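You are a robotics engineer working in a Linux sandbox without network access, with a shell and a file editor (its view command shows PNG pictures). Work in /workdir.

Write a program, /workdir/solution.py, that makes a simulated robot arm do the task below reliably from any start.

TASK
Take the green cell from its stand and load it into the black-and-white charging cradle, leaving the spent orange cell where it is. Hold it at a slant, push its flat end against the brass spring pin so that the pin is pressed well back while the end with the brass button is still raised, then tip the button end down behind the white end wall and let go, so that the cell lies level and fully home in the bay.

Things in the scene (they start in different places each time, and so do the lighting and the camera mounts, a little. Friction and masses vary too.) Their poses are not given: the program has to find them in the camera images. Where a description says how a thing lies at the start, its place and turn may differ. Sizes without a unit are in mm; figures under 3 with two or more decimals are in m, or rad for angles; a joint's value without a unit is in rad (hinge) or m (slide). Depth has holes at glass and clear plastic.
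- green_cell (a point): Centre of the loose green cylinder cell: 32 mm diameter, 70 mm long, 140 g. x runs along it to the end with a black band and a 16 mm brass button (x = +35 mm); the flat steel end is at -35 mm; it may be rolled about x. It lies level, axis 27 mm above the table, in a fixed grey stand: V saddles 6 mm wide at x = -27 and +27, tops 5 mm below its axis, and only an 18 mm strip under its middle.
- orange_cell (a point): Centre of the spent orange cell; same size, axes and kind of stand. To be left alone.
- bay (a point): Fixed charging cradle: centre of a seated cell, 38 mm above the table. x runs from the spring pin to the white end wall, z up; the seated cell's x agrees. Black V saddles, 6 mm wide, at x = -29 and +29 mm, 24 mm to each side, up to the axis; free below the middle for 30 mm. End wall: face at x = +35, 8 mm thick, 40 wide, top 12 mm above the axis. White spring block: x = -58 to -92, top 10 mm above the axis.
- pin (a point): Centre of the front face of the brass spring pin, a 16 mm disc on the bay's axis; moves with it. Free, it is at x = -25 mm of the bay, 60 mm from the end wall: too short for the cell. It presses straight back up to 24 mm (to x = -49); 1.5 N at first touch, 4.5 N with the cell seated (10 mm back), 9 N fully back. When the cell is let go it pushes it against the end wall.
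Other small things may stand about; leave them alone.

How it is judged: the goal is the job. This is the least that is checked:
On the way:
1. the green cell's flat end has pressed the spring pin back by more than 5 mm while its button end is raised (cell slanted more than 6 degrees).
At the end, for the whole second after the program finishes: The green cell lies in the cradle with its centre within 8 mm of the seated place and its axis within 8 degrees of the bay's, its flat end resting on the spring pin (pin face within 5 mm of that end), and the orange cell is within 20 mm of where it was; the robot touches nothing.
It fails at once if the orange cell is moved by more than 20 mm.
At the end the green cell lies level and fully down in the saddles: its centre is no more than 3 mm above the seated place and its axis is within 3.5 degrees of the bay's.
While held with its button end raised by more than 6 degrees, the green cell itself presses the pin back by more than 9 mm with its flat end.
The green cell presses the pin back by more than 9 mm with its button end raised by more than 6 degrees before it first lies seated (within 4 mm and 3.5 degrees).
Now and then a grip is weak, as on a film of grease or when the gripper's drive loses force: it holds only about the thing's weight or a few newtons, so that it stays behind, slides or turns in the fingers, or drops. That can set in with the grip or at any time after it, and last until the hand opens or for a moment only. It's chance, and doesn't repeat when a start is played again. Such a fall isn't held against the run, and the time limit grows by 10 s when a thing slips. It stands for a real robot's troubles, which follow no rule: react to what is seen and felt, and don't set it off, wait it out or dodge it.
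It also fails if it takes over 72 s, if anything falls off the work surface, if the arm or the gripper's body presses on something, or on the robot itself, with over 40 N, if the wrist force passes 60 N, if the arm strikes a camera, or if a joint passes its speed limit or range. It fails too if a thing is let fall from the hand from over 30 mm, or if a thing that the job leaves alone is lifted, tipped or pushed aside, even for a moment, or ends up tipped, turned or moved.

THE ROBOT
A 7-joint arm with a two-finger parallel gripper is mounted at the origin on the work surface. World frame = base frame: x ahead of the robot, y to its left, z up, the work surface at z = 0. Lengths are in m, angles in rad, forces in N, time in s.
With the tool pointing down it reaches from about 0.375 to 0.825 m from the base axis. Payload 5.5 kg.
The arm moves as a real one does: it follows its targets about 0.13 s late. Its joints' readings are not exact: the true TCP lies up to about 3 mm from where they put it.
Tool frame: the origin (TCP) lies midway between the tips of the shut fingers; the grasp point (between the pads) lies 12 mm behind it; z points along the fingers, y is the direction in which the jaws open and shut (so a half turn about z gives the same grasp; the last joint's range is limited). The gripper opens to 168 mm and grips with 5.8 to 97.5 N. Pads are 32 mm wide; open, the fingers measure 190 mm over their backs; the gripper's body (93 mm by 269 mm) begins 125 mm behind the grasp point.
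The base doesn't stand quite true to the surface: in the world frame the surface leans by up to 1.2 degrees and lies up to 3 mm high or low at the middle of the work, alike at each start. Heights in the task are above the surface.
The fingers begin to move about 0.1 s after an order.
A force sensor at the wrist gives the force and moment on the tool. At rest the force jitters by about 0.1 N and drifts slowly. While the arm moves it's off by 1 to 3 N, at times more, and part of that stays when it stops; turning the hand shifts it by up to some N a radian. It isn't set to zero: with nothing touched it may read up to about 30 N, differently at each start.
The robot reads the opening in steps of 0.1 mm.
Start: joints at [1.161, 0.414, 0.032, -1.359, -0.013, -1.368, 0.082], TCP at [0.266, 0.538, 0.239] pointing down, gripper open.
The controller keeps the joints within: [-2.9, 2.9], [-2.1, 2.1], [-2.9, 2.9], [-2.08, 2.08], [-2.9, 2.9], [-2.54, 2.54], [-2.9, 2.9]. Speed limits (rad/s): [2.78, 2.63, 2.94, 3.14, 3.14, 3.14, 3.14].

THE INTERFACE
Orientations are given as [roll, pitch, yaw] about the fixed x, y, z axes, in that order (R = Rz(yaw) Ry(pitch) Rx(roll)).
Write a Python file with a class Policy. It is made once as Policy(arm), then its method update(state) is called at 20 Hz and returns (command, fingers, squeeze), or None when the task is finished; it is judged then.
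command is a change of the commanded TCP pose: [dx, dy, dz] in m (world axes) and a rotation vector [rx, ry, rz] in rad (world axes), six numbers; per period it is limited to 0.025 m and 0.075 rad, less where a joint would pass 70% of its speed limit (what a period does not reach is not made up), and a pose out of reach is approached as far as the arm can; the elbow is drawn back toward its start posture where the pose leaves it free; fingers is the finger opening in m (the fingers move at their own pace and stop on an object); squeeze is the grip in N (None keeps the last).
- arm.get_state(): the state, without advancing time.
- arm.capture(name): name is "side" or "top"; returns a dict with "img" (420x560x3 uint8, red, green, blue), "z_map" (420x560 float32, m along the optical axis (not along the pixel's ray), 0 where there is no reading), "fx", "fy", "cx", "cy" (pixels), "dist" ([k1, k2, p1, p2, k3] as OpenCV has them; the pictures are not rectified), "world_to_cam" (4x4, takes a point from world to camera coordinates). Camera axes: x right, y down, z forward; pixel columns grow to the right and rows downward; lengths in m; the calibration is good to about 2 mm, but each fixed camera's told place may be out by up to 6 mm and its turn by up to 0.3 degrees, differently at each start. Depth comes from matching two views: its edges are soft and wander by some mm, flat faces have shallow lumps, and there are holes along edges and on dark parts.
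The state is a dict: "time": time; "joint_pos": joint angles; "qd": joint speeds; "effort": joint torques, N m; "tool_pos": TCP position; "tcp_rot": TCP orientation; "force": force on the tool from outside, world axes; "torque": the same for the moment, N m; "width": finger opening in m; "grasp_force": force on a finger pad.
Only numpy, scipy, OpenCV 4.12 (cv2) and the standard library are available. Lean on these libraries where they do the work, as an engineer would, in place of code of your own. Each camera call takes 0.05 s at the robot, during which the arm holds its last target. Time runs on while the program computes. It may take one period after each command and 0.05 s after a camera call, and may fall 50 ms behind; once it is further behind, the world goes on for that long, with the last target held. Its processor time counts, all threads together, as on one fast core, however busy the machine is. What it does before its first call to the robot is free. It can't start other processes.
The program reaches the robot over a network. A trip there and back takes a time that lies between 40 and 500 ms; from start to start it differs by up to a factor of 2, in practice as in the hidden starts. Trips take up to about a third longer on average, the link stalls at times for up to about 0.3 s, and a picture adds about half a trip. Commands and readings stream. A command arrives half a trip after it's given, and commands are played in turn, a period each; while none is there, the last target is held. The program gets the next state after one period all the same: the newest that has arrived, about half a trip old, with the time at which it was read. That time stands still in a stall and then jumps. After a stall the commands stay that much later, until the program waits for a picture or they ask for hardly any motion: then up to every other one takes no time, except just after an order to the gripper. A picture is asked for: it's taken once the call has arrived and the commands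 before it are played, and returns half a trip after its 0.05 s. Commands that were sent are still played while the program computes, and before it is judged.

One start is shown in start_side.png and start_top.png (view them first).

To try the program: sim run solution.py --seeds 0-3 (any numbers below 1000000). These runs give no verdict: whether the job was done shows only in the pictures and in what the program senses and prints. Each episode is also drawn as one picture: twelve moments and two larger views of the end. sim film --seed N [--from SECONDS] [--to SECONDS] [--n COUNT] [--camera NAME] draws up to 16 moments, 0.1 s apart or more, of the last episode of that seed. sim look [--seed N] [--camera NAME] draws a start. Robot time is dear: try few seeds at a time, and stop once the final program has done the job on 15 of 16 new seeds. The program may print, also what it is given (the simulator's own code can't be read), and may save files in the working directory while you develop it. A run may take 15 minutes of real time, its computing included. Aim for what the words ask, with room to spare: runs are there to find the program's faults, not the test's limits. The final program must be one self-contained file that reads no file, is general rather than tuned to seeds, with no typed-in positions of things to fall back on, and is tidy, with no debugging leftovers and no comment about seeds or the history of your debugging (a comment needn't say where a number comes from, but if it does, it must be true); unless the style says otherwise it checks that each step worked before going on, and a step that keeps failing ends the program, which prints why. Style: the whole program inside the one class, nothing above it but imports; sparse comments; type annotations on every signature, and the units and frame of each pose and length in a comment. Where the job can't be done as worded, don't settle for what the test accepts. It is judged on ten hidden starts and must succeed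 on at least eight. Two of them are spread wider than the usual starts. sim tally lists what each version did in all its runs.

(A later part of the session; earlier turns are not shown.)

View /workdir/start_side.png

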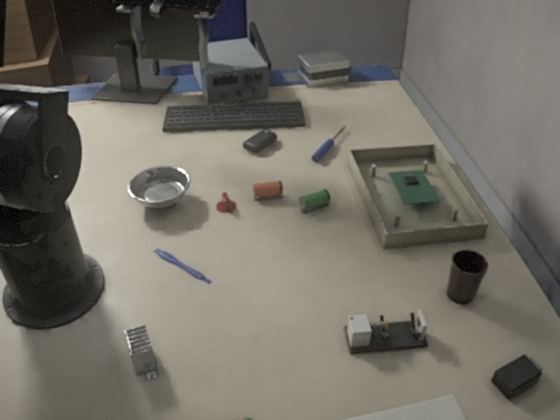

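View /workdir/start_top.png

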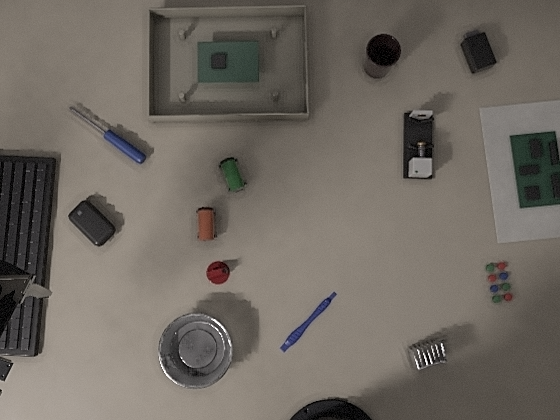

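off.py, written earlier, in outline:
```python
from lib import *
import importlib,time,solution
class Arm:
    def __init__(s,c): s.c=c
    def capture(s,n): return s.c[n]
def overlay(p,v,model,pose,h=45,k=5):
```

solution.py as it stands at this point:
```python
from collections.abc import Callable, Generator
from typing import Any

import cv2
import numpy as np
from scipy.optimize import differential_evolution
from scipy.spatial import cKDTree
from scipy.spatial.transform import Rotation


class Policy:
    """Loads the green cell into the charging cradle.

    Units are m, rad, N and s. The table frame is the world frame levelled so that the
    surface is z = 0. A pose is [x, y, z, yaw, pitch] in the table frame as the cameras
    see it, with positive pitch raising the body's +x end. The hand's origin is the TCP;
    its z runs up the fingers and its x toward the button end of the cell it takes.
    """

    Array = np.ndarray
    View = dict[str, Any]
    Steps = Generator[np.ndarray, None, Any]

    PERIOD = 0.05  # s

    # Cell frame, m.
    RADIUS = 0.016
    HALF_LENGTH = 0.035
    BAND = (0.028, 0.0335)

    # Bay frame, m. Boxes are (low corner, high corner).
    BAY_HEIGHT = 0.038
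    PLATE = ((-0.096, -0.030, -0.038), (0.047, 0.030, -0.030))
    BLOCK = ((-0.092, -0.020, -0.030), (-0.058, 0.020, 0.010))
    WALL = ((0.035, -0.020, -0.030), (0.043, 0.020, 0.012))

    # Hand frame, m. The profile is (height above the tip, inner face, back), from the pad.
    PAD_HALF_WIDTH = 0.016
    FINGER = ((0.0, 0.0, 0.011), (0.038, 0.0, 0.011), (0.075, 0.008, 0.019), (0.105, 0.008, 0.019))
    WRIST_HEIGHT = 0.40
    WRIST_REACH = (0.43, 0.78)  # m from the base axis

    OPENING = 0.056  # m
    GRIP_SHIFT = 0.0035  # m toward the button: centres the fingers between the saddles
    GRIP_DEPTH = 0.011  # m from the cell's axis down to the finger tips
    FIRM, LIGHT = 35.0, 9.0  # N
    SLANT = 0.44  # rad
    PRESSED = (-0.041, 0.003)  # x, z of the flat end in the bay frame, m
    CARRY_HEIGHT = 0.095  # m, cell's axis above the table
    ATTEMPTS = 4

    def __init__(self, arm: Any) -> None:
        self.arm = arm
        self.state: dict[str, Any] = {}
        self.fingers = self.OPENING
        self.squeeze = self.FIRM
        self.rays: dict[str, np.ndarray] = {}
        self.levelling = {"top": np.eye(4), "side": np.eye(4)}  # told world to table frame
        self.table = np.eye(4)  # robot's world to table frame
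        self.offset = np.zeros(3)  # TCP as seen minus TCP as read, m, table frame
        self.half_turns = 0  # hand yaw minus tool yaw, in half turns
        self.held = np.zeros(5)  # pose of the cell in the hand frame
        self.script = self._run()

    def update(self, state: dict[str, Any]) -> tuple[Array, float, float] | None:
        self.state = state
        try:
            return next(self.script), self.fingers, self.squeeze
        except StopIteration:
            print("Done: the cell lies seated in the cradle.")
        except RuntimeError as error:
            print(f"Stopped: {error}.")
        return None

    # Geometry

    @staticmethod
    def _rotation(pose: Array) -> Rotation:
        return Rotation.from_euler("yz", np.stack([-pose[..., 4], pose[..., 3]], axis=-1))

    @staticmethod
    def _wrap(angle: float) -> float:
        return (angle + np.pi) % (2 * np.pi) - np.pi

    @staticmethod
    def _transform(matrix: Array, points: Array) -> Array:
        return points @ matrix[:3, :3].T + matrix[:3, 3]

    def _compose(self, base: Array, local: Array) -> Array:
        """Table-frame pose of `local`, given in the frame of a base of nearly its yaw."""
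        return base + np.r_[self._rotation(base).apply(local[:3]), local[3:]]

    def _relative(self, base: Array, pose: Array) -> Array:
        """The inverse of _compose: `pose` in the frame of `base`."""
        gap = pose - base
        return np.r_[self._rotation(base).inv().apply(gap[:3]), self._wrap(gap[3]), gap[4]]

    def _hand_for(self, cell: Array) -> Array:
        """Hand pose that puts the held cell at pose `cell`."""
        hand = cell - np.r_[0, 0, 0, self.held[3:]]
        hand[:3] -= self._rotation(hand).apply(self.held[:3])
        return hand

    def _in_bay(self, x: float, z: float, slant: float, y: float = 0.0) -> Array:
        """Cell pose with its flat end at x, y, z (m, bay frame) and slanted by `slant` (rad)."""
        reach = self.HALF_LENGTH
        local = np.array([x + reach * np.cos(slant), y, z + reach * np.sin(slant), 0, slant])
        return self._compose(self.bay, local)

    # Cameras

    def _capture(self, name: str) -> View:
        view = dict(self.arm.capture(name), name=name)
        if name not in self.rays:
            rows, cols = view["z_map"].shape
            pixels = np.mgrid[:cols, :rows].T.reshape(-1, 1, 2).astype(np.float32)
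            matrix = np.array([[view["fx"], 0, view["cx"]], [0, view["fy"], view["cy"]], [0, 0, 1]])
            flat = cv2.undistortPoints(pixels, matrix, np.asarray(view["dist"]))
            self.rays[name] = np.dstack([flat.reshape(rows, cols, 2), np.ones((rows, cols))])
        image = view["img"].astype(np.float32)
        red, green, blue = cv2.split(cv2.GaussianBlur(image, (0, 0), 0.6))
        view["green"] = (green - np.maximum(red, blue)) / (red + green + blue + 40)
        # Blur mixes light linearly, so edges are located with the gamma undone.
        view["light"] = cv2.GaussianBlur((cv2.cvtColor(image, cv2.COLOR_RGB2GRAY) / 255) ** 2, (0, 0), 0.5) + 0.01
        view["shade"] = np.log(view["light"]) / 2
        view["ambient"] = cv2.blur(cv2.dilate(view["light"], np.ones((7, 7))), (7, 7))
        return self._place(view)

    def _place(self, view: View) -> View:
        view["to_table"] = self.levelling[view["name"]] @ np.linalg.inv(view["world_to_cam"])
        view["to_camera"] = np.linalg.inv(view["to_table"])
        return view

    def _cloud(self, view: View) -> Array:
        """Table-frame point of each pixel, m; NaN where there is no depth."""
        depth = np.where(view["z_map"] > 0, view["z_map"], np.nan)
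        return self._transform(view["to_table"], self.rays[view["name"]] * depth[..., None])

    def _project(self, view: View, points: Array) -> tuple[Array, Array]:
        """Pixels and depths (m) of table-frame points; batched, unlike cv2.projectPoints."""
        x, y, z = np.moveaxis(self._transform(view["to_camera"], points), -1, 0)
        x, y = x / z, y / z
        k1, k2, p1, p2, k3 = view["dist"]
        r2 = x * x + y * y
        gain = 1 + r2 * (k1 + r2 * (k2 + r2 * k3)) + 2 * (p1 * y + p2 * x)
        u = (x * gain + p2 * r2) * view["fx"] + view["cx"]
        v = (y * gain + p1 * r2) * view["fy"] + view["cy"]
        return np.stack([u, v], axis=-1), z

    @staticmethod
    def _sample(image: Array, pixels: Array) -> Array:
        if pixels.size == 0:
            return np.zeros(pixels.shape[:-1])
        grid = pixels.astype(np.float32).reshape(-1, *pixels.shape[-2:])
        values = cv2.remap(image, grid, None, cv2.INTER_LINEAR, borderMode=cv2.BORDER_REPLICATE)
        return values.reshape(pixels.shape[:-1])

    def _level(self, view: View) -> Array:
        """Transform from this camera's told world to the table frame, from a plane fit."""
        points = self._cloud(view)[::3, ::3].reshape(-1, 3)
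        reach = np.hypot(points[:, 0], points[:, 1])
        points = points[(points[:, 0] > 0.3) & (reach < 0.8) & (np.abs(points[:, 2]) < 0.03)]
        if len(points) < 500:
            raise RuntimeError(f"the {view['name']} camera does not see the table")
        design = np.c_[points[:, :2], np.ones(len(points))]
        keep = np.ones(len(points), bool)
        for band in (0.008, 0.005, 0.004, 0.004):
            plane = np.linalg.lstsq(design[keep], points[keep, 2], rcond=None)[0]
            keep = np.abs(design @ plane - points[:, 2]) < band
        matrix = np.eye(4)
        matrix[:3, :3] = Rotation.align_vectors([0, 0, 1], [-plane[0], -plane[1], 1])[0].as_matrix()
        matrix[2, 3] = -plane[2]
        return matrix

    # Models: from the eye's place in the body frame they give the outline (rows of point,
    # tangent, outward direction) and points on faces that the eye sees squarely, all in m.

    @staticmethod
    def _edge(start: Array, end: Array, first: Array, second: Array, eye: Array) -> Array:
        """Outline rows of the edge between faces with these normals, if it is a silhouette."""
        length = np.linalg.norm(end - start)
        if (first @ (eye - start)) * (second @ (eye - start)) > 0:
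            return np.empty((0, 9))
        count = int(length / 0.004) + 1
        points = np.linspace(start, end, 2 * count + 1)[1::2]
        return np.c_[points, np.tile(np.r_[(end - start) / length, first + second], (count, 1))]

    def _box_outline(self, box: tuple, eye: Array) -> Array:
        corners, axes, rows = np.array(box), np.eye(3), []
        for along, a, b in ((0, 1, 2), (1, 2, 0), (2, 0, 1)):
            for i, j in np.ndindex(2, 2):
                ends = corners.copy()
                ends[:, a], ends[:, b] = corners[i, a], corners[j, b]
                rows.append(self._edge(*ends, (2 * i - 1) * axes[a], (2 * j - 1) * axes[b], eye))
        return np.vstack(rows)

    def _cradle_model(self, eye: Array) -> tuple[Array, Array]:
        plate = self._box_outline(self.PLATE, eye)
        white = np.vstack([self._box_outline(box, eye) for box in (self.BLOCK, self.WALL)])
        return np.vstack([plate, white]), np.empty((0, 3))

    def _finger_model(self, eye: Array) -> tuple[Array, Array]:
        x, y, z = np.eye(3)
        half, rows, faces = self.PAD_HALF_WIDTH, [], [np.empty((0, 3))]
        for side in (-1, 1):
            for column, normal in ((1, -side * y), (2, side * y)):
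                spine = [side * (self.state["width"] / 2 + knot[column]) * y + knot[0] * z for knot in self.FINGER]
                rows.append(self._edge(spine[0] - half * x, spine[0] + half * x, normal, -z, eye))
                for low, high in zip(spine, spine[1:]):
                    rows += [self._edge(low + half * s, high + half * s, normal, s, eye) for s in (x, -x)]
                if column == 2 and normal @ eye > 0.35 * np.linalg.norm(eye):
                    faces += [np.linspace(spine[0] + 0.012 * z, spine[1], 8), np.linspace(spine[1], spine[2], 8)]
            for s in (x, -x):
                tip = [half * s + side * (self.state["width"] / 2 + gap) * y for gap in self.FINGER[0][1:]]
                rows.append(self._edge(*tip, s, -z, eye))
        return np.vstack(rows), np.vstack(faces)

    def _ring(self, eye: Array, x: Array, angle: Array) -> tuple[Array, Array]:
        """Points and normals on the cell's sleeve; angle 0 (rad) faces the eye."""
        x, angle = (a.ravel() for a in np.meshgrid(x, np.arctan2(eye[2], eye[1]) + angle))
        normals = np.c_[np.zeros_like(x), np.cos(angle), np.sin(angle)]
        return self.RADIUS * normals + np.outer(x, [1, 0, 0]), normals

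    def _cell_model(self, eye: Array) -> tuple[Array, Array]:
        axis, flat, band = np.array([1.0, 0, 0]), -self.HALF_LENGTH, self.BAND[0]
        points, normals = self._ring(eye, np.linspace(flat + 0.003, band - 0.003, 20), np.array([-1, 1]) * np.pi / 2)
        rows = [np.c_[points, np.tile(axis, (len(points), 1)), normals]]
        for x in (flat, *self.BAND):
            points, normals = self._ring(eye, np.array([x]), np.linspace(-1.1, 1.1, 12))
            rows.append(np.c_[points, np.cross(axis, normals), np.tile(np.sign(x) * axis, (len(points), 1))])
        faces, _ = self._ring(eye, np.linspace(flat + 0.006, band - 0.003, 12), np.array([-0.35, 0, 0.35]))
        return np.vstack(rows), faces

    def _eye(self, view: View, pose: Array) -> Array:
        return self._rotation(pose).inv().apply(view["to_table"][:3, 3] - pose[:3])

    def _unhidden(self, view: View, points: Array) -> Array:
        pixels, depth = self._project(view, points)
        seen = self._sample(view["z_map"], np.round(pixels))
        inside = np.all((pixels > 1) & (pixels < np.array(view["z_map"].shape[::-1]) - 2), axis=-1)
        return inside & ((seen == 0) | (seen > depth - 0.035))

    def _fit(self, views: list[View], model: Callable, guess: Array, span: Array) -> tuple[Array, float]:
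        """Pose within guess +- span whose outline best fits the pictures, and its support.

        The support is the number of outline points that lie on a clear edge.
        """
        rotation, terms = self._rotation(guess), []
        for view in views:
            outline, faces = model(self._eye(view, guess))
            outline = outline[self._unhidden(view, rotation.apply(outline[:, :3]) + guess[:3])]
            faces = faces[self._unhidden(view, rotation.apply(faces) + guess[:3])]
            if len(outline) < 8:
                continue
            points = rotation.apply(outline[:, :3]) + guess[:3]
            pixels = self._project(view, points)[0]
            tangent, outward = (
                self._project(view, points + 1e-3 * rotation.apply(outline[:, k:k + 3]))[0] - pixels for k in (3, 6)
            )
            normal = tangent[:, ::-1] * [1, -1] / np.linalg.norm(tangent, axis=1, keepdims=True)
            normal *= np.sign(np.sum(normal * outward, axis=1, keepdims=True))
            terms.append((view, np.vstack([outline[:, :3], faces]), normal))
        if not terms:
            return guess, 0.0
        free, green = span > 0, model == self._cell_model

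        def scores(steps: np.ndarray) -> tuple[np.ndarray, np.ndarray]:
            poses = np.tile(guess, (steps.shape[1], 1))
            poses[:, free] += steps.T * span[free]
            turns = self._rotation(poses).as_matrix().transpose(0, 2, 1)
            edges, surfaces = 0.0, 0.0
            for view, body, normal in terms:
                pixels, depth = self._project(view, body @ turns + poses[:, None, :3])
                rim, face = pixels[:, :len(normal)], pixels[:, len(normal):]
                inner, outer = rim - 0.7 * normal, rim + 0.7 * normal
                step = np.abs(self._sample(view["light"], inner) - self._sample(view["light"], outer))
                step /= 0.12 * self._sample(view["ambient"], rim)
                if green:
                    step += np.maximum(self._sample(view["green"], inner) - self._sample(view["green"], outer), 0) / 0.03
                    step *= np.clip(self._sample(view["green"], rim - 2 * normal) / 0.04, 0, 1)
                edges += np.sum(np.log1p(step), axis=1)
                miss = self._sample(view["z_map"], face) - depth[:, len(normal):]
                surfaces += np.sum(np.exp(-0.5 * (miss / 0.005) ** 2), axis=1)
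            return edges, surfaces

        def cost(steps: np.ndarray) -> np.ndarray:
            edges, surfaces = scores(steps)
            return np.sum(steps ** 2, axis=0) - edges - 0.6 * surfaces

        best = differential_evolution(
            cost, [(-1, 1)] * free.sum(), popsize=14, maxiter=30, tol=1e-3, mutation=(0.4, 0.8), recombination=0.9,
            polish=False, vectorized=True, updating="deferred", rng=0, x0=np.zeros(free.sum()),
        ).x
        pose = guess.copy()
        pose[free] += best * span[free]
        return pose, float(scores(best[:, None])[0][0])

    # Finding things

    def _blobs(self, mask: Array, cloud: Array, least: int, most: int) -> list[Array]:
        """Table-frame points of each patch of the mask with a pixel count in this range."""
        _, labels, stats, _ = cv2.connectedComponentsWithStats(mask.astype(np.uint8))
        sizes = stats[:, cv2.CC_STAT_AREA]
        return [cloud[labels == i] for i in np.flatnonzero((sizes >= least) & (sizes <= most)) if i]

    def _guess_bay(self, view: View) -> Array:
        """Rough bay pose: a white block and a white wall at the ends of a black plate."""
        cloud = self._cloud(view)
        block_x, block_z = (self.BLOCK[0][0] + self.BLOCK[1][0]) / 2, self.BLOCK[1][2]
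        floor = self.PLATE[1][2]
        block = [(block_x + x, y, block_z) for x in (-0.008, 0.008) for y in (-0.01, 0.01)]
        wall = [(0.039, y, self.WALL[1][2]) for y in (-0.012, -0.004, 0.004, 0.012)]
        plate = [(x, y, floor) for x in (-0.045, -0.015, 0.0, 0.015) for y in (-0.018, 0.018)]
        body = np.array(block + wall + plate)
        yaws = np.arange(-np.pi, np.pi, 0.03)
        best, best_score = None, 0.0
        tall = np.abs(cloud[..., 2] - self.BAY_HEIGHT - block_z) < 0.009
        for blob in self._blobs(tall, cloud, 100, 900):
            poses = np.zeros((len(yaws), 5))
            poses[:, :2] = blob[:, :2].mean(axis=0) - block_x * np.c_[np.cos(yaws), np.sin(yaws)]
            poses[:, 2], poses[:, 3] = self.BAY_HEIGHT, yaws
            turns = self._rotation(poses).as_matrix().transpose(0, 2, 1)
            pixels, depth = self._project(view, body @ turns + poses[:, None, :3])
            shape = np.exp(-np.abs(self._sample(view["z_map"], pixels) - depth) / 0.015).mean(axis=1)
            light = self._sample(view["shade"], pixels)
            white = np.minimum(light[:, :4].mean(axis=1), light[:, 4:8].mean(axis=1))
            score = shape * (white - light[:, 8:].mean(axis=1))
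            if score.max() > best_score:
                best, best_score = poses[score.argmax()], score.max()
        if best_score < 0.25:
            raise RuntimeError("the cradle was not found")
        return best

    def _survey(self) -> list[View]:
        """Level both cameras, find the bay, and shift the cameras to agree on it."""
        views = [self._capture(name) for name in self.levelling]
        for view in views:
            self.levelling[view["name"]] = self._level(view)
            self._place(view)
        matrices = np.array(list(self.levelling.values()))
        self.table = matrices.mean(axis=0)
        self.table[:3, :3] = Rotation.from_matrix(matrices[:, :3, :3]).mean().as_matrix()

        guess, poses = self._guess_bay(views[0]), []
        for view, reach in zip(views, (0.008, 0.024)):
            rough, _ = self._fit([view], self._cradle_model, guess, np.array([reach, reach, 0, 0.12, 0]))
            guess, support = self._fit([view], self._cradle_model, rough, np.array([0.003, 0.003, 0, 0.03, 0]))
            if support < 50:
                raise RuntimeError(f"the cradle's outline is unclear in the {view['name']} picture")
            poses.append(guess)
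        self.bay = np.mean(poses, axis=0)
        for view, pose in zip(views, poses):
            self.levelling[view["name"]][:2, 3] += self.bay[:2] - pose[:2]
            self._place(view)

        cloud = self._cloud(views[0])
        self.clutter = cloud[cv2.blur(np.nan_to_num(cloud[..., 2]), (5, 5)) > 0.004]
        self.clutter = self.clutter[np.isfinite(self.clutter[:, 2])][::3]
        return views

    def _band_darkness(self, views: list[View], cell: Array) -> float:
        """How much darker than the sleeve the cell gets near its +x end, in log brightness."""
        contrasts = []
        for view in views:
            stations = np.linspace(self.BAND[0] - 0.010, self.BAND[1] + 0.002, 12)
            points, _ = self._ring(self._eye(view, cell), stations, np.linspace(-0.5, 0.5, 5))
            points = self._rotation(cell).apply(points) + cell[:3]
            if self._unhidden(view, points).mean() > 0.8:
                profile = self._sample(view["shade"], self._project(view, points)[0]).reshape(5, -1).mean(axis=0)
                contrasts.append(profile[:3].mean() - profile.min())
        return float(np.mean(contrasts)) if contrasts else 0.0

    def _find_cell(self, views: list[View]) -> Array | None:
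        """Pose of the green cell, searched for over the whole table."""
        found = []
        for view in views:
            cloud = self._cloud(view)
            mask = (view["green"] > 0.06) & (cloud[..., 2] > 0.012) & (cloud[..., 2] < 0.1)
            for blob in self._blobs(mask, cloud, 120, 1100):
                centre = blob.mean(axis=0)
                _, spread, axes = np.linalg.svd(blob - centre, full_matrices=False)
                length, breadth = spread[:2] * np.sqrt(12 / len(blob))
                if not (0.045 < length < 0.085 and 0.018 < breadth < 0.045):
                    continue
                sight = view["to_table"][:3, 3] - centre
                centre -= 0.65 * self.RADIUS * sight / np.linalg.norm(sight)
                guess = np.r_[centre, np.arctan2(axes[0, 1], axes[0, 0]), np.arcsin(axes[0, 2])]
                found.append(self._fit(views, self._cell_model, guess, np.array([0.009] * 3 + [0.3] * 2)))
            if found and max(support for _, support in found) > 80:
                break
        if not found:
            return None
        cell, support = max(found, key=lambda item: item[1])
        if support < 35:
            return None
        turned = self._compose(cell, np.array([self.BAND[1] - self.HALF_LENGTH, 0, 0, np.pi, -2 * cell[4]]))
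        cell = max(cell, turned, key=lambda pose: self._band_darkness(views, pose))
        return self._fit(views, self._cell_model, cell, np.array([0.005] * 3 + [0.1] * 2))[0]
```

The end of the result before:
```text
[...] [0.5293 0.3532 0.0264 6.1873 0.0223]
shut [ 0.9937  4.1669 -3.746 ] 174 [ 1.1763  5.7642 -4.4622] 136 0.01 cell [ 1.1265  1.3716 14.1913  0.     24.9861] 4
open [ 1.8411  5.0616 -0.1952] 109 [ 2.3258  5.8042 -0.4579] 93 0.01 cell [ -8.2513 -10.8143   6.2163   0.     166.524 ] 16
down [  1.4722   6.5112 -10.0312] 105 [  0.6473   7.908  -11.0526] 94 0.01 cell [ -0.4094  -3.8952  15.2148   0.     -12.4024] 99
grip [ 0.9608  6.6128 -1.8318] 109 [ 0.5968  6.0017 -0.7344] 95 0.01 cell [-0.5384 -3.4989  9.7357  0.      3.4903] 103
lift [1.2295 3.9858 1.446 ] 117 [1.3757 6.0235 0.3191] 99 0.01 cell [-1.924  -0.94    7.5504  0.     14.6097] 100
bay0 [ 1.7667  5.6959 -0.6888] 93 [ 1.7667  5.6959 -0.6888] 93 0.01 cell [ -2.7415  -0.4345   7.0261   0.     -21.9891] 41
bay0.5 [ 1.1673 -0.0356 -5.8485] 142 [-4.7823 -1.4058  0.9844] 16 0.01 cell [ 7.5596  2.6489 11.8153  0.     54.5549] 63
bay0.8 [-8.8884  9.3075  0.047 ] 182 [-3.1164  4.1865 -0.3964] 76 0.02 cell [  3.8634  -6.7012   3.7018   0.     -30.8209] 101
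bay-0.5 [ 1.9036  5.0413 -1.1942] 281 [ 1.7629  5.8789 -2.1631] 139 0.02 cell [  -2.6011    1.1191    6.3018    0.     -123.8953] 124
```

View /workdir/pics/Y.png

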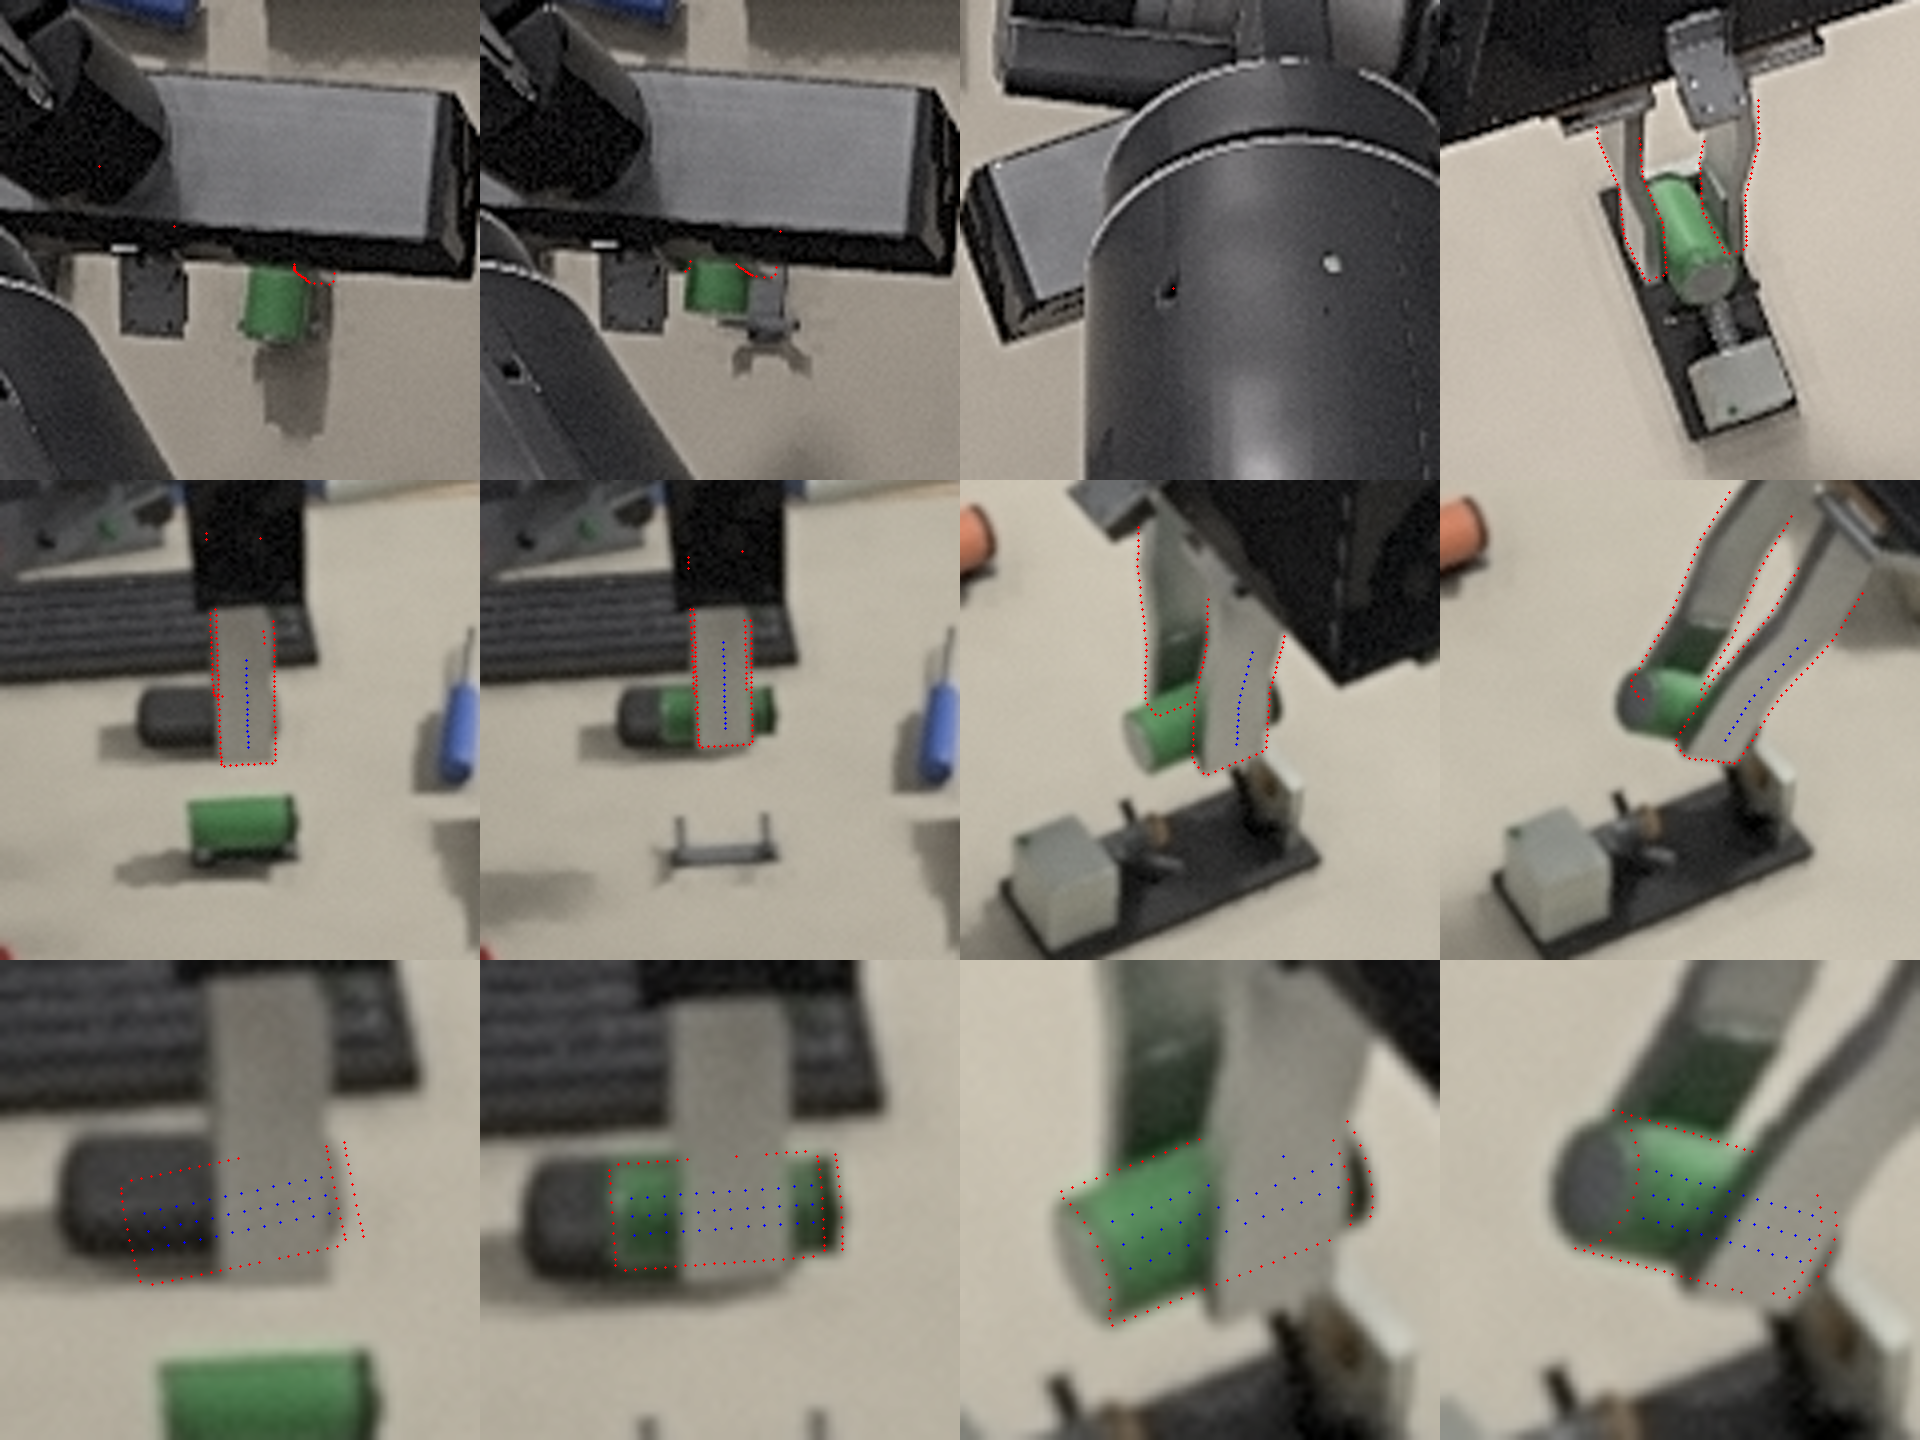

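```bash
cd /workdir; python3 - <<'E'
s=open('solution.py').read()
def rep(a,b):
    global s
    assert a in s,a
    s=s.replace(a,b)
rep('''    PERIOD = 0.05  # s
''','''    class Retry(Exception):
        """A step did not work, and the cell has to be taken anew."""

    PERIOD = 0.05  # s
''')
rep('''        self.script = self._run()
''','''        self.holding = False
        self.script = self._run()
''')
rep('''    # tangent, outward direction) and points on faces that the eye sees squarely, all in m.''','''    # tangent, outward direction, and 1 if it borders on green) and points on faces that
    # the eye sees squarely, all in m.''')
rep("np.empty((0, 9))","np.empty((0, 10))")
rep("(end - start) / length, first + second]","(end - start) / length, first + second, 0]")
a=s.index('    def _cell_model');b=s.index('    def _eye')
s=s[:a]+'''    def _cell_model(self, eye: Array) -> tuple[Array, Array]:
        axis, flat, band = np.array([1.0, 0, 0]), -self.HALF_LENGTH, self.BAND[0]
        limbs = np.array([-1, 1]) * np.pi / 2
        points, normals = self._ring(eye, np.linspace(flat + 0.003, band - 0.003, 20), limbs)
        rows = [np.c_[points, np.tile(axis, (len(points), 1)), normals, np.ones(len(points))]]
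        near = np.linspace(-1.1, 1.1, 12)
        arcs = [(flat, near, 1), (band, near, 1), (self.BAND[1], near, 1)]
        if abs(eye[0]) > 0.25 * np.linalg.norm(eye):
            arcs.append((flat if eye[0] < 0 else self.BAND[1], near + np.pi, 0))
        for x, angles, green in arcs:
            points, normals = self._ring(eye, np.array([x]), angles)
            rows.append(np.c_[points, np.cross(axis, normals), np.tile([np.sign(x), 0, 0, green], (len(points), 1))])
        faces, _ = self._ring(eye, np.linspace(flat + 0.006, band - 0.003, 12), np.array([-0.35, 0, 0.35]))
        return np.vstack(rows), faces

'''+s[b:]
rep("faces]), normal))","faces]), normal, outline[:, 9] > 0))")
rep("free, green = span > 0, model == self._cell_model","free = span > 0")
rep("for view, body, normal in terms","for view, body, normal, green in terms")
rep('''                if green:
                    step += np.maximum(self._sample(view["green"], inner) - self._sample(view["green"], outer), 0) / 0.03
                    step *= np.clip(self._sample(view["green"], rim - 2 * normal) / 0.04, 0, 1)
''','''                if green.any():
                    near, far, deep = (self._sample(view["green"], p) for p in (inner, outer, rim - 2 * normal))
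                    step = np.where(green, (step + np.maximum(near - far, 0) / 0.03) * np.clip(deep / 0.04, 0, 1), step)
''')
rep("popsize=14, maxiter=30, tol=1e-3","popsize=24, maxiter=45, tol=5e-4")
s+='''
    def _locate_hand(self, views: list[View], reach: float) -> Array:
        """Find the fingers within `reach` (m) of where they should be; update the offset."""
        hand = self._hand_as_read()
        seen, support = self._fit(views, self._finger_model, hand, np.array([reach, reach, 0.7 * reach, 0, 0]))
        if support < 30:
            return hand
        self.offset += (seen - hand)[:3]
        self.hand[:3] += (seen - hand)[:3]
        return seen

    def _cell_in_hand(self, views: list[View], hand: Array) -> Array | None:
        """Pose of the held cell in the hand frame, or None if too little of it shows."""
        cell = self._compose(hand, self.held)
        for span in ([0.012, 0.012, 0.012, 0, 0.3], [0.004, 0.004, 0.004, 0, 0.1]):
            cell, support = self._fit(views, self._cell_model, cell, np.array(span))
        return self._relative(hand, cell) if support > 35 else None

    # Motion

    def _hand_as_read(self) -> Array:
        axis = self.table[:3, :3] @ Rotation.from_euler("xyz", self.state["tcp_rot"]).apply([1, 0, 0])
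        axis *= (-1) ** self.half_turns
        position = self._transform(self.table, np.asarray(self.state["tool_pos"])) + self.offset
        yaw = self.hand[3] + self._wrap(np.arctan2(axis[1], axis[0]) - self.hand[3])
        return np.r_[position, yaw, np.arcsin(axis[2])]

    def _step_to(self, hand: Array) -> Steps:
        """Command one period's motion to a nearby hand pose."""
        if self.holding and self.state["width"] < 1.6 * self.RADIUS:
            self.holding = False
            raise self.Retry("the cell left the fingers")
        to_world = Rotation.from_matrix(self.table[:3, :3].T)
        tool = to_world * self._rotation(hand) * Rotation.from_euler("xz", [np.pi, np.pi * self.half_turns])
        command = np.r_[to_world.apply((hand - self.hand)[:3]), (tool * self.tool.inv()).as_rotvec()]
        self.hand, self.tool = hand.copy(), tool
        yield command

    def _wait(self, seconds: float) -> Steps:
        for _ in range(round(seconds / self.PERIOD)):
            yield from self._step_to(self.hand)

    def _move(self, goal: Array, speed: float = 0.25, spin: float = 0.6, guard: float | None = None) -> Steps:
        """Go straight to a hand pose at mean speeds (m/s, rad/s); `guard` is a force limit, N."""
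        start, force = self.hand.copy(), np.array(self.state["force"])
        gap = goal - start
        duration = max(np.linalg.norm(gap[:3]) / speed, np.linalg.norm(gap[3:]) / spin)
        count = int(duration / self.PERIOD) + 3
        for share in (1 - np.cos(np.linspace(0, np.pi, count + 1)[1:])) / 2:
            yield from self._step_to(start + share * gap)
            if guard is not None and np.linalg.norm(self.state["force"] - force) > guard:
                raise self.Retry("the hand met an obstacle")

    def _settle(self) -> Steps:
        """Wait until the readings show the arm at rest at its target."""
        for _ in range(20):
            yield from self._step_to(self.hand)
            gap = self._hand_as_read() - self.hand
            if np.linalg.norm(gap[:3]) < 0.0015 and np.abs(self.state["qd"]).max() < 0.02:
                return

    def _make_up(self) -> Steps:
        """In free space, make up for what the controller clipped from the last move."""
        for _ in range(3):
            yield from self._settle()
            goal, reached = self.hand, self._hand_as_read()
            if np.linalg.norm((goal - reached)[:3]) < 0.002 and np.abs(goal - reached)[3:].max() < 0.01:
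                return
            self.hand, self.tool = reached, Rotation.from_euler("xyz", self.state["tcp_rot"])
            yield from self._move(goal, 0.1, 0.3)
        raise RuntimeError("the arm cannot reach its pose")

    def _raised(self, hand: Array, height: float) -> Array:
        return np.r_[hand[:2], max(hand[2], height), hand[3:]]

    def _travel(self, goal: Array, speed: float = 0.25) -> Steps:
        """Rise clear of what stands along the way, cross over, and come down to the goal."""
        path = np.linspace(self.hand[:2], goal[:2], 30)
        below = self.clutter[(cKDTree(path).query(self.clutter[:, :2])[0] < 0.055) & (self.clutter[:, 2] < 0.14), 2]
        height = max(below.max(initial=0) + 0.03, self.CARRY_HEIGHT - self.GRIP_DEPTH)
        if self.hand[2] < height - 0.005:
            yield from self._move(self._raised(self.hand, height), 0.12)
        yield from self._move(self._raised(goal, height), speed)
        yield from self._move(goal, 0.12)
        yield from self._make_up()

    def _look(self) -> Steps:
        views = [self._capture(name) for name in self.levelling]
        yield from self._wait(0.05)
        return views

    def _force(self, seconds: float = 0.2) -> Steps:
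        """Mean wrist force along the bay's axes, N."""
        readings = []
        for _ in range(round(seconds / self.PERIOD)):
            yield from self._step_to(self.hand)
            readings.append(self.state["force"])
        return self._rotation(self.bay).inv().apply(self.table[:3, :3] @ np.mean(readings, axis=0))

    # The job

    def _twist(self, pose: Array, half_turns: int) -> float:
        """Tool yaw from the radial direction at this pose, rad: about the last joint's angle."""
        return self._wrap(pose[3] - np.pi * half_turns - np.arctan2(pose[1], pose[0]))

    def _facing(self, pose: Array) -> Array:
        """The same pose with its yaw on the branch that the last joint can turn to."""
        yaw = np.arctan2(pose[1], pose[0]) + self._twist(pose, self.half_turns) + np.pi * self.half_turns
        return np.r_[pose[:3], yaw, pose[4]]

    def _plan_grip(self, cell: Array) -> Array:
        """Choose the grip, and return the hand pose that takes the cell with it.

        The hand leans toward the button end: it then stands about upright when the cell is
        slanted, and leaves the cell in view of the cameras when it is level.
        """
        turns = min((0, 1), key=lambda n: max(abs(self._twist(pose, n)) for pose in (cell, self.bay)))
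        if turns != self.half_turns:
            self.hand[3:] = self.hand[3] + np.pi * (turns - self.half_turns), -self.hand[4]
            self.half_turns = turns
        self.bay, cell = self._facing(self.bay), self._facing(cell)

        leans = np.arange(0.0, 0.46, 0.02)
        cost = np.abs(leans - 0.38) + 5 * np.maximum(np.abs(cell[4] - leans) - 0.45, 0)
        for pose, pitch in ((cell, cell[4]), (self.bay, self.SLANT), (self.bay, 0.0)):
            heading = np.array([np.cos(pose[3]), np.sin(pose[3])])
            reach = np.linalg.norm(pose[:2] + np.outer(self.WRIST_HEIGHT * np.sin(leans - pitch), heading), axis=1)
            cost += 400 * (reach - np.clip(reach, *self.WRIST_REACH)) ** 2 + 4 * np.abs(reach - np.clip(reach, *self.WRIST_REACH))
        lean = leans[cost.argmin()]
        pitch = np.clip(cell[4] - lean, -0.5, 0.5)
        room = cell[2] - 0.004 - self.PAD_HALF_WIDTH * abs(np.sin(pitch))
        depth = np.clip(room / np.cos(pitch), 0.005, self.GRIP_DEPTH)
        lean = cell[4] - pitch
        self.held = np.array([-self.GRIP_SHIFT * np.cos(lean), 0, depth - self.GRIP_SHIFT * np.sin(lean), 0, lean])
        return self._hand_for(cell)

    def _pick(self, cell: Array) -> Steps:
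        self.fingers, self.squeeze = self.OPENING, self.LIGHT
        grip = self._plan_grip(cell)
        cell = self._facing(cell)
        yield from self._travel(self._raised(grip, cell[2] + 0.06), 0.3)
        views = yield from self._look()
        self._locate_hand(views, 0.013)
        again, support = self._fit(views, self._cell_model, cell, np.array([0.012] * 3 + [0, 0]))
        if support < 25 or np.linalg.norm((again - cell)[:3]) > 0.007:
            raise self.Retry("the cell has moved")
        yield from self._move(self._raised(grip, cell[2] + 0.03), 0.08)
        yield from self._move(grip, 0.045, guard=12)
        yield from self._settle()

        self.fingers = 0.0
        for _ in range(30):
            yield from self._wait(0.05)
            if self.state["grasp_force"] > 0.5 * self.LIGHT or self.state["width"] < self.RADIUS:
                break
        self.squeeze = self.FIRM
        for _ in range(14):
            yield from self._wait(0.05)
            if self.state["grasp_force"] > 0.6 * self.FIRM:
                break
        if abs(self.state["width"] - 2 * self.RADIUS) > 0.002 or self._grip_is_weak():
            raise self.Retry("the fingers did not get a firm grip on the cell")
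        self.holding = True

    def _grip_is_weak(self) -> bool:
        return self.state["grasp_force"] < 0.35 * self.FIRM

    def _has_slipped(self, held: Array, along: float, across: float) -> bool:
        """Whether `held` is off the planned grip by more than this (m), or has turned."""
        shift = self._relative(self.held, held)
        return abs(shift[0]) > along or abs(shift[2]) > across or abs(shift[4]) > 0.16

    def _carry(self) -> Steps:
        """Bring the cell over the bay and measure there how it sits in the hand."""
        above = self._in_bay(-self.HALF_LENGTH, self.CARRY_HEIGHT - self.BAY_HEIGHT, 0)
        yield from self._travel(self._hand_for(above), 0.2)
        views = yield from self._look()
        held = self._cell_in_hand(views, self._locate_hand(views, 0.008))
        if held is None:
            raise self.Retry("the cell is not where it should be in the hand")
        if self._has_slipped(held, 0.005, 0.007) or self._grip_is_weak():
            self.held[[0, 2, 4]] = held[[0, 2, 4]]
            raise self.Retry("the cell has slipped in the fingers")
        self.held[[0, 2]] = held[[0, 2]]

    def _press_pin(self) -> Steps:
        """Slide the slanted cell down its own axis until the pin is well back."""
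        x, z = self.PRESSED
        run = 0.022  # m along the bay
        start = self._in_bay(x + run, z + run * np.tan(self.SLANT), self.SLANT)
        yield from self._move(self._hand_for(start), 0.06, 0.45)
        yield from self._make_up()
        free = yield from self._force()
        yield from self._move(self._hand_for(self._in_bay(x, z, self.SLANT)), 0.02, guard=22)
        yield from self._settle()
        load = (yield from self._force()) - free
        if load[0] < 5.0 or self._grip_is_weak():
            raise self.Retry(f"the pin pushes back with only {load[0]:.1f} N")
        return free

    def _tip_down(self) -> Steps:
        """Pivot about the flat end until the cell is level, just above the saddles."""
        x, z = self.PRESSED
        force = np.array(self.state["force"])
        for share in (1 - np.cos(np.linspace(0, np.pi, 41)[1:])) / 2:
            cell = self._in_bay(x + 0.003 * share ** 3, z, self.SLANT * (1 - share))
            yield from self._step_to(self._hand_for(cell))
            if np.linalg.norm(self.state["force"] - force) > 20:
                raise self.Retry("the cell caught on the cradle")
        yield from self._settle()
        views = yield from self._look()
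        held = self._cell_in_hand(views, self._hand_as_read())
        if held is not None and self._has_slipped(held, 0.006, 0.007):
            self.held[[0, 2, 4]] = held[[0, 2, 4]]
            raise self.Retry("the cell did not go down behind the wall")

    def _seat(self) -> Steps:
        """Lower the cell into the saddles, gripped lightly so that it can level itself."""
        self.squeeze = self.LIGHT
        yield from self._wait(0.3)
        free = yield from self._force()
        x, z = self.PRESSED[0] + 0.003, self.PRESSED[1]
        while z > -0.004:
            z -= 0.00015
            yield from self._step_to(self._hand_for(self._in_bay(x, z, 0)))
            load = self._rotation(self.bay).inv().apply(self.state["force"]) - free
            if load[2] > 10:
                break
        yield from self._wait(1.0)

    def _release(self) -> Steps:
        self.holding = False
        self.fingers = self.OPENING - 0.008
        for _ in range(30):
            yield from self._wait(0.05)
            if self.state["width"] > self.fingers - 0.004:
                break
        yield from self._move(self._raised(self.hand, self.hand[2] + 0.04), 0.08)
        yield from self._move(self._raised(self.hand, 0.15), 0.15)
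        yield from self._settle()

    def _set_down(self) -> Steps:
        """Lay the held cell on a clear patch of the table near the cradle."""
        spots = self.bay[:2] + np.mgrid[-0.2:0.2:0.01, -0.2:0.2:0.01].reshape(2, -1).T
        reach = np.linalg.norm(spots, axis=1)
        room = np.minimum(cKDTree(self.clutter[:, :2]).query(spots)[0], 0.08)
        merit = room - 0.1 * np.linalg.norm(spots - self.hand[:2], axis=1) - np.abs(reach - np.clip(reach, 0.45, 0.62))
        hand = np.r_[spots[merit.argmax()], 0, self.hand[3], np.clip(-self.held[4], -0.4, 0.4)]
        cell = self._compose(hand, self.held)
        underside = cell[2] - self.RADIUS * np.cos(cell[4]) - self.HALF_LENGTH * abs(np.sin(cell[4]))
        hand[2] = 0.002 - min(underside, -self.PAD_HALF_WIDTH * abs(np.sin(hand[4])) - 0.001)
        yield from self._travel(self._raised(hand, hand[2] + 0.015), 0.15)
        self.squeeze = self.LIGHT
        yield from self._move(hand, 0.025, guard=10)
        yield from self._settle()

    def _recover(self) -> Steps:
        """Get the hand empty and clear after a step has failed."""
        try:
            if self.holding:
                yield from self._set_down()
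        except self.Retry as reason:
            print(f"While setting the cell down, {reason}.")
        yield from self._release()

    def _search(self, views: list[View], home: Array) -> Steps:
        """Pose of the green cell; the arm goes out of the cameras' way if it is not seen."""
        cell = self._find_cell(views)
        if cell is None:
            sign = (-1) ** self.half_turns
            yield from self._travel(home + np.array([0, 0, 0, np.pi * self.half_turns, 0 * sign]), 0.3)
            cell = self._find_cell((yield from self._look()))
        if cell is None:
            raise RuntimeError("the green cell was not found")
        return cell

    def _run(self) -> Steps:
        views = self._survey()
        self.tool = Rotation.from_euler("xyz", self.state["tcp_rot"])
        self.hand = np.zeros(5)
        self.hand = self._hand_as_read()
        home = self.hand.copy()
        for attempt in range(self.ATTEMPTS + 1):
            cell = yield from self._search(views, home)
            error = self._relative(self.bay, cell)
            if np.abs(error[:3]).max() < 0.005 and np.abs(error[3:]).max() < 0.12:
                return
            if attempt == self.ATTEMPTS:
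                raise RuntimeError(f"the cell is not seated after {attempt} attempts")
            if abs(cell[4]) < 0.12:
                cell[4] = 0.0
            try:
                yield from self._pick(cell)
                yield from self._carry()
                yield from self._press_pin()
                yield from self._tip_down()
                yield from self._seat()
                yield from self._release()
            except self.Retry as reason:
                print(f"Attempt {attempt + 1}: {reason}.")
                yield from self._recover()
            views = yield from self._look()
'''
open('solution.py','w').write(s)
E
cat > devtail.py <<'E'


import pickle as _pk, os as _os
_Base = Policy
class Policy(_Base):
    def __init__(s, arm):
        super().__init__(arm); s._log=[]; s._caps=[]; s._phase=''
    def update(s, st):
        r=super().update(st)
        s._log.append((s._phase,st,getattr(s,'hand',np.zeros(5)).copy(),s.offset.copy(),s.held.copy(),s.squeeze))
        if r is None or len(s._log)%100==0:
            _pk.dump(dict(log=s._log,caps=s._caps,bay=s.bay,table=s.table,lev=s.levelling),open('data/r_%d_%d.pkl'%(s._log[0][1]['force'][0]*0+round(s.bay[0]*100),round(-s.bay[1]*100)),'wb')) if r is None else None
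        if r is None: print('file r_%d_%d'%(round(s.bay[0]*100),round(-s.bay[1]*100)),'t=%.1f'%st['time'])
        return r
    def _capture(s,n):
        v=super()._capture(n); s._caps.append((s._phase,len(s._log),{k:v[k] for k in('img','z_map','fx','fy','cx','cy','dist','world_to_cam','name')})); return v
    def _locate_hand(s,v,r):
        o=super()._locate_hand(v,r); print('  offset',(s.offset*1e3).round(1)); return o
    def _cell_in_hand(s,v,h):
        o=super()._cell_in_hand(v,h); print('  held',None if o is None else (o*1e3).round(1),'plan',(s.held*1e3).round(1)); return o
    def _find_cell(s,v):
        o=super()._find_cell(v); print('  cell',None if o is None else (o.round(3),(s._relative(s.bay,o)*1e3).round(1))); return o
def _wrapit(n):
    def f(s,*a):
        s._phase=n; s._marks=getattr(s,'_marks',[])+['%s@%.1f'%(n[1:],s.state['time'])]
        if n=='_release': print(' ',*s._marks); s._marks=[]
        return (yield from getattr(_Base,n)(s,*a))
    setattr(Policy,n,f)
for _n in ('_pick','_carry','_press_pin','_tip_down','_seat','_release','_set_down','_push_home'):
    if hasattr(_Base,_n): _wrapit(_n)
np.set_printoptions(suppress=True,linewidth=150)
E
cat > tr.py <<'E'
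import sys
from off import *
d=pickle.load(open(f'data/{sys.argv[1]}.pkl','rb'));p=solution.Policy(None);p.table=d['table'];p.bay=d['bay'];ph=sys.argv[2].split(',');k=int(sys.argv[3]) if len(sys.argv)>3 else 3
Rb=p._rotation(p.bay).inv();F0=None
for i,(n,st,h,off,held,sq) in enumerate(d['log']):
    if n[1:] not in ph or i%k: continue
    if F0 is None:F0=st['force'];T0=st['torque']
    p.state=st;p.hand=h;p.offset=off;hr=p._hand_as_read()
    def fl(h):
        c=p._relative(p.bay,p._compose(p._compose(h,held),np.array([-.035,0,0,0,0])));return np.r_[c[:3]*1e3,np.degrees(c[4])].round(1)
    print(n[1:6],'%.2f'%st['time'],'cmd',fl(h),'act',fl(hr),'F',Rb.apply(st['force']-F0).round(1),'T',Rb.apply(st['torque']-T0).round(2),'w%.1f g%.1f'%(st['width']*1e3,st['grasp_force']))
E
cat solution.py devtail.py > dev.py; sim run dev.py --seeds 0-1
```

```text
seed 0: ran (29.77 s, 0.47 s of it while the program computed)
  peaks (forces smoothed over 0.04 s; joint_speed as a share of its limit): {'wrist_N': 20.13, 'joint_speed': 0.3}
  printed:
      cell (array([ 0.502,  0.381,  0.028,  0.256, -0.045]), array([-195.8,  505. ,  -10.2,  597.1,  -45. ]))
      offset [4.2 2.6 0.9]
      offset [ 4.4 -0.6  1. ]
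      held [ -3.2  -3.3  12.9   0.  303.1] plan [ -3.3   0.    9.7   0.  380. ]
      held [ -1.7   1.    7.4   0.  327.5] plan [ -3.2   0.   12.9   0.  380. ]
      pick@0.0 carry@7.2 press_pin@12.7 tip_down@17.4 seat@21.2 release@25.1
      cell (array([ 0.518, -0.16 ,  0.038,  5.924,  0.001]), array([  0.3,  -0.3,  -0.2, -18.2,   0.9]))
    Done: the cell lies seated in the cradle.
    file r_52_16 t=28.3
seed 1: stopped at 72.00 s: out of time (72.0 s, 0.28 s of it while the program computed)
  peaks (forces smoothed over 0.04 s; joint_speed as a share of its limit): {'wrist_N': 14.92, 'joint_speed': 0.37}
  printed:
      cell (array([0.529, 0.354, 0.026, 6.183, 0.013]), array([ 122.4,  438.4,  -12.2, -410.2,   12.8]))
      offset [ 2.2  8.5 -2.2]
      offset [ 1.9  5.7 -1.5]
      held [ -2.   -0.3  12.3   0.  350.5] plan [ -3.3   0.    9.7   0.  380. ]
      held [ -2.9  -0.1  11.8   0.  366.3] plan [ -2.    0.   12.3   0.  380. ]
      pick@0.0 carry@8.5 press_pin@13.0 tip_down@17.0 seat@20.4 release@24.2
      cell (array([ 0.544, -0.101,  0.036, -2.875, -0.071]), array([  -2.1,    1. ,   -1.5, 3097.7,  -71.2]))
      offset [ 0.1  3.7 -0.5]
      offset [1.  4.1 0.2]
      held [ -1.3   0.5  10.8   0.  345.9] plan [ -3.3   0.    9.8   0.  360. ]
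      held [ -0.3   0.2  11.1   0.  396. ] plan [ -1.3   0.   10.8   0.  360. ]
      pick@27.5 carry@33.3 press_pin@41.5 tip_down@46.3 seat@50.2 release@53.7
      cell (array([ 0.548, -0.101,  0.037, -2.74 ,  0.067]), array([    1. ,    -0.3,    -0.9, -3050.2,    67.3]))
      offset [-0.6  3.6  4.2]
      offset [ 2.   5.7 -1.3]
      held [ -3.9   0.3  16.4   0.  408.1] plan [ -3.3   0.    9.7   0.  380. ]
seed 0 drawn, picture: /workdir/pics/film_9_0.png
seed 1 drawn, picture: /workdir/pics/film_9_1.png
2 run
```

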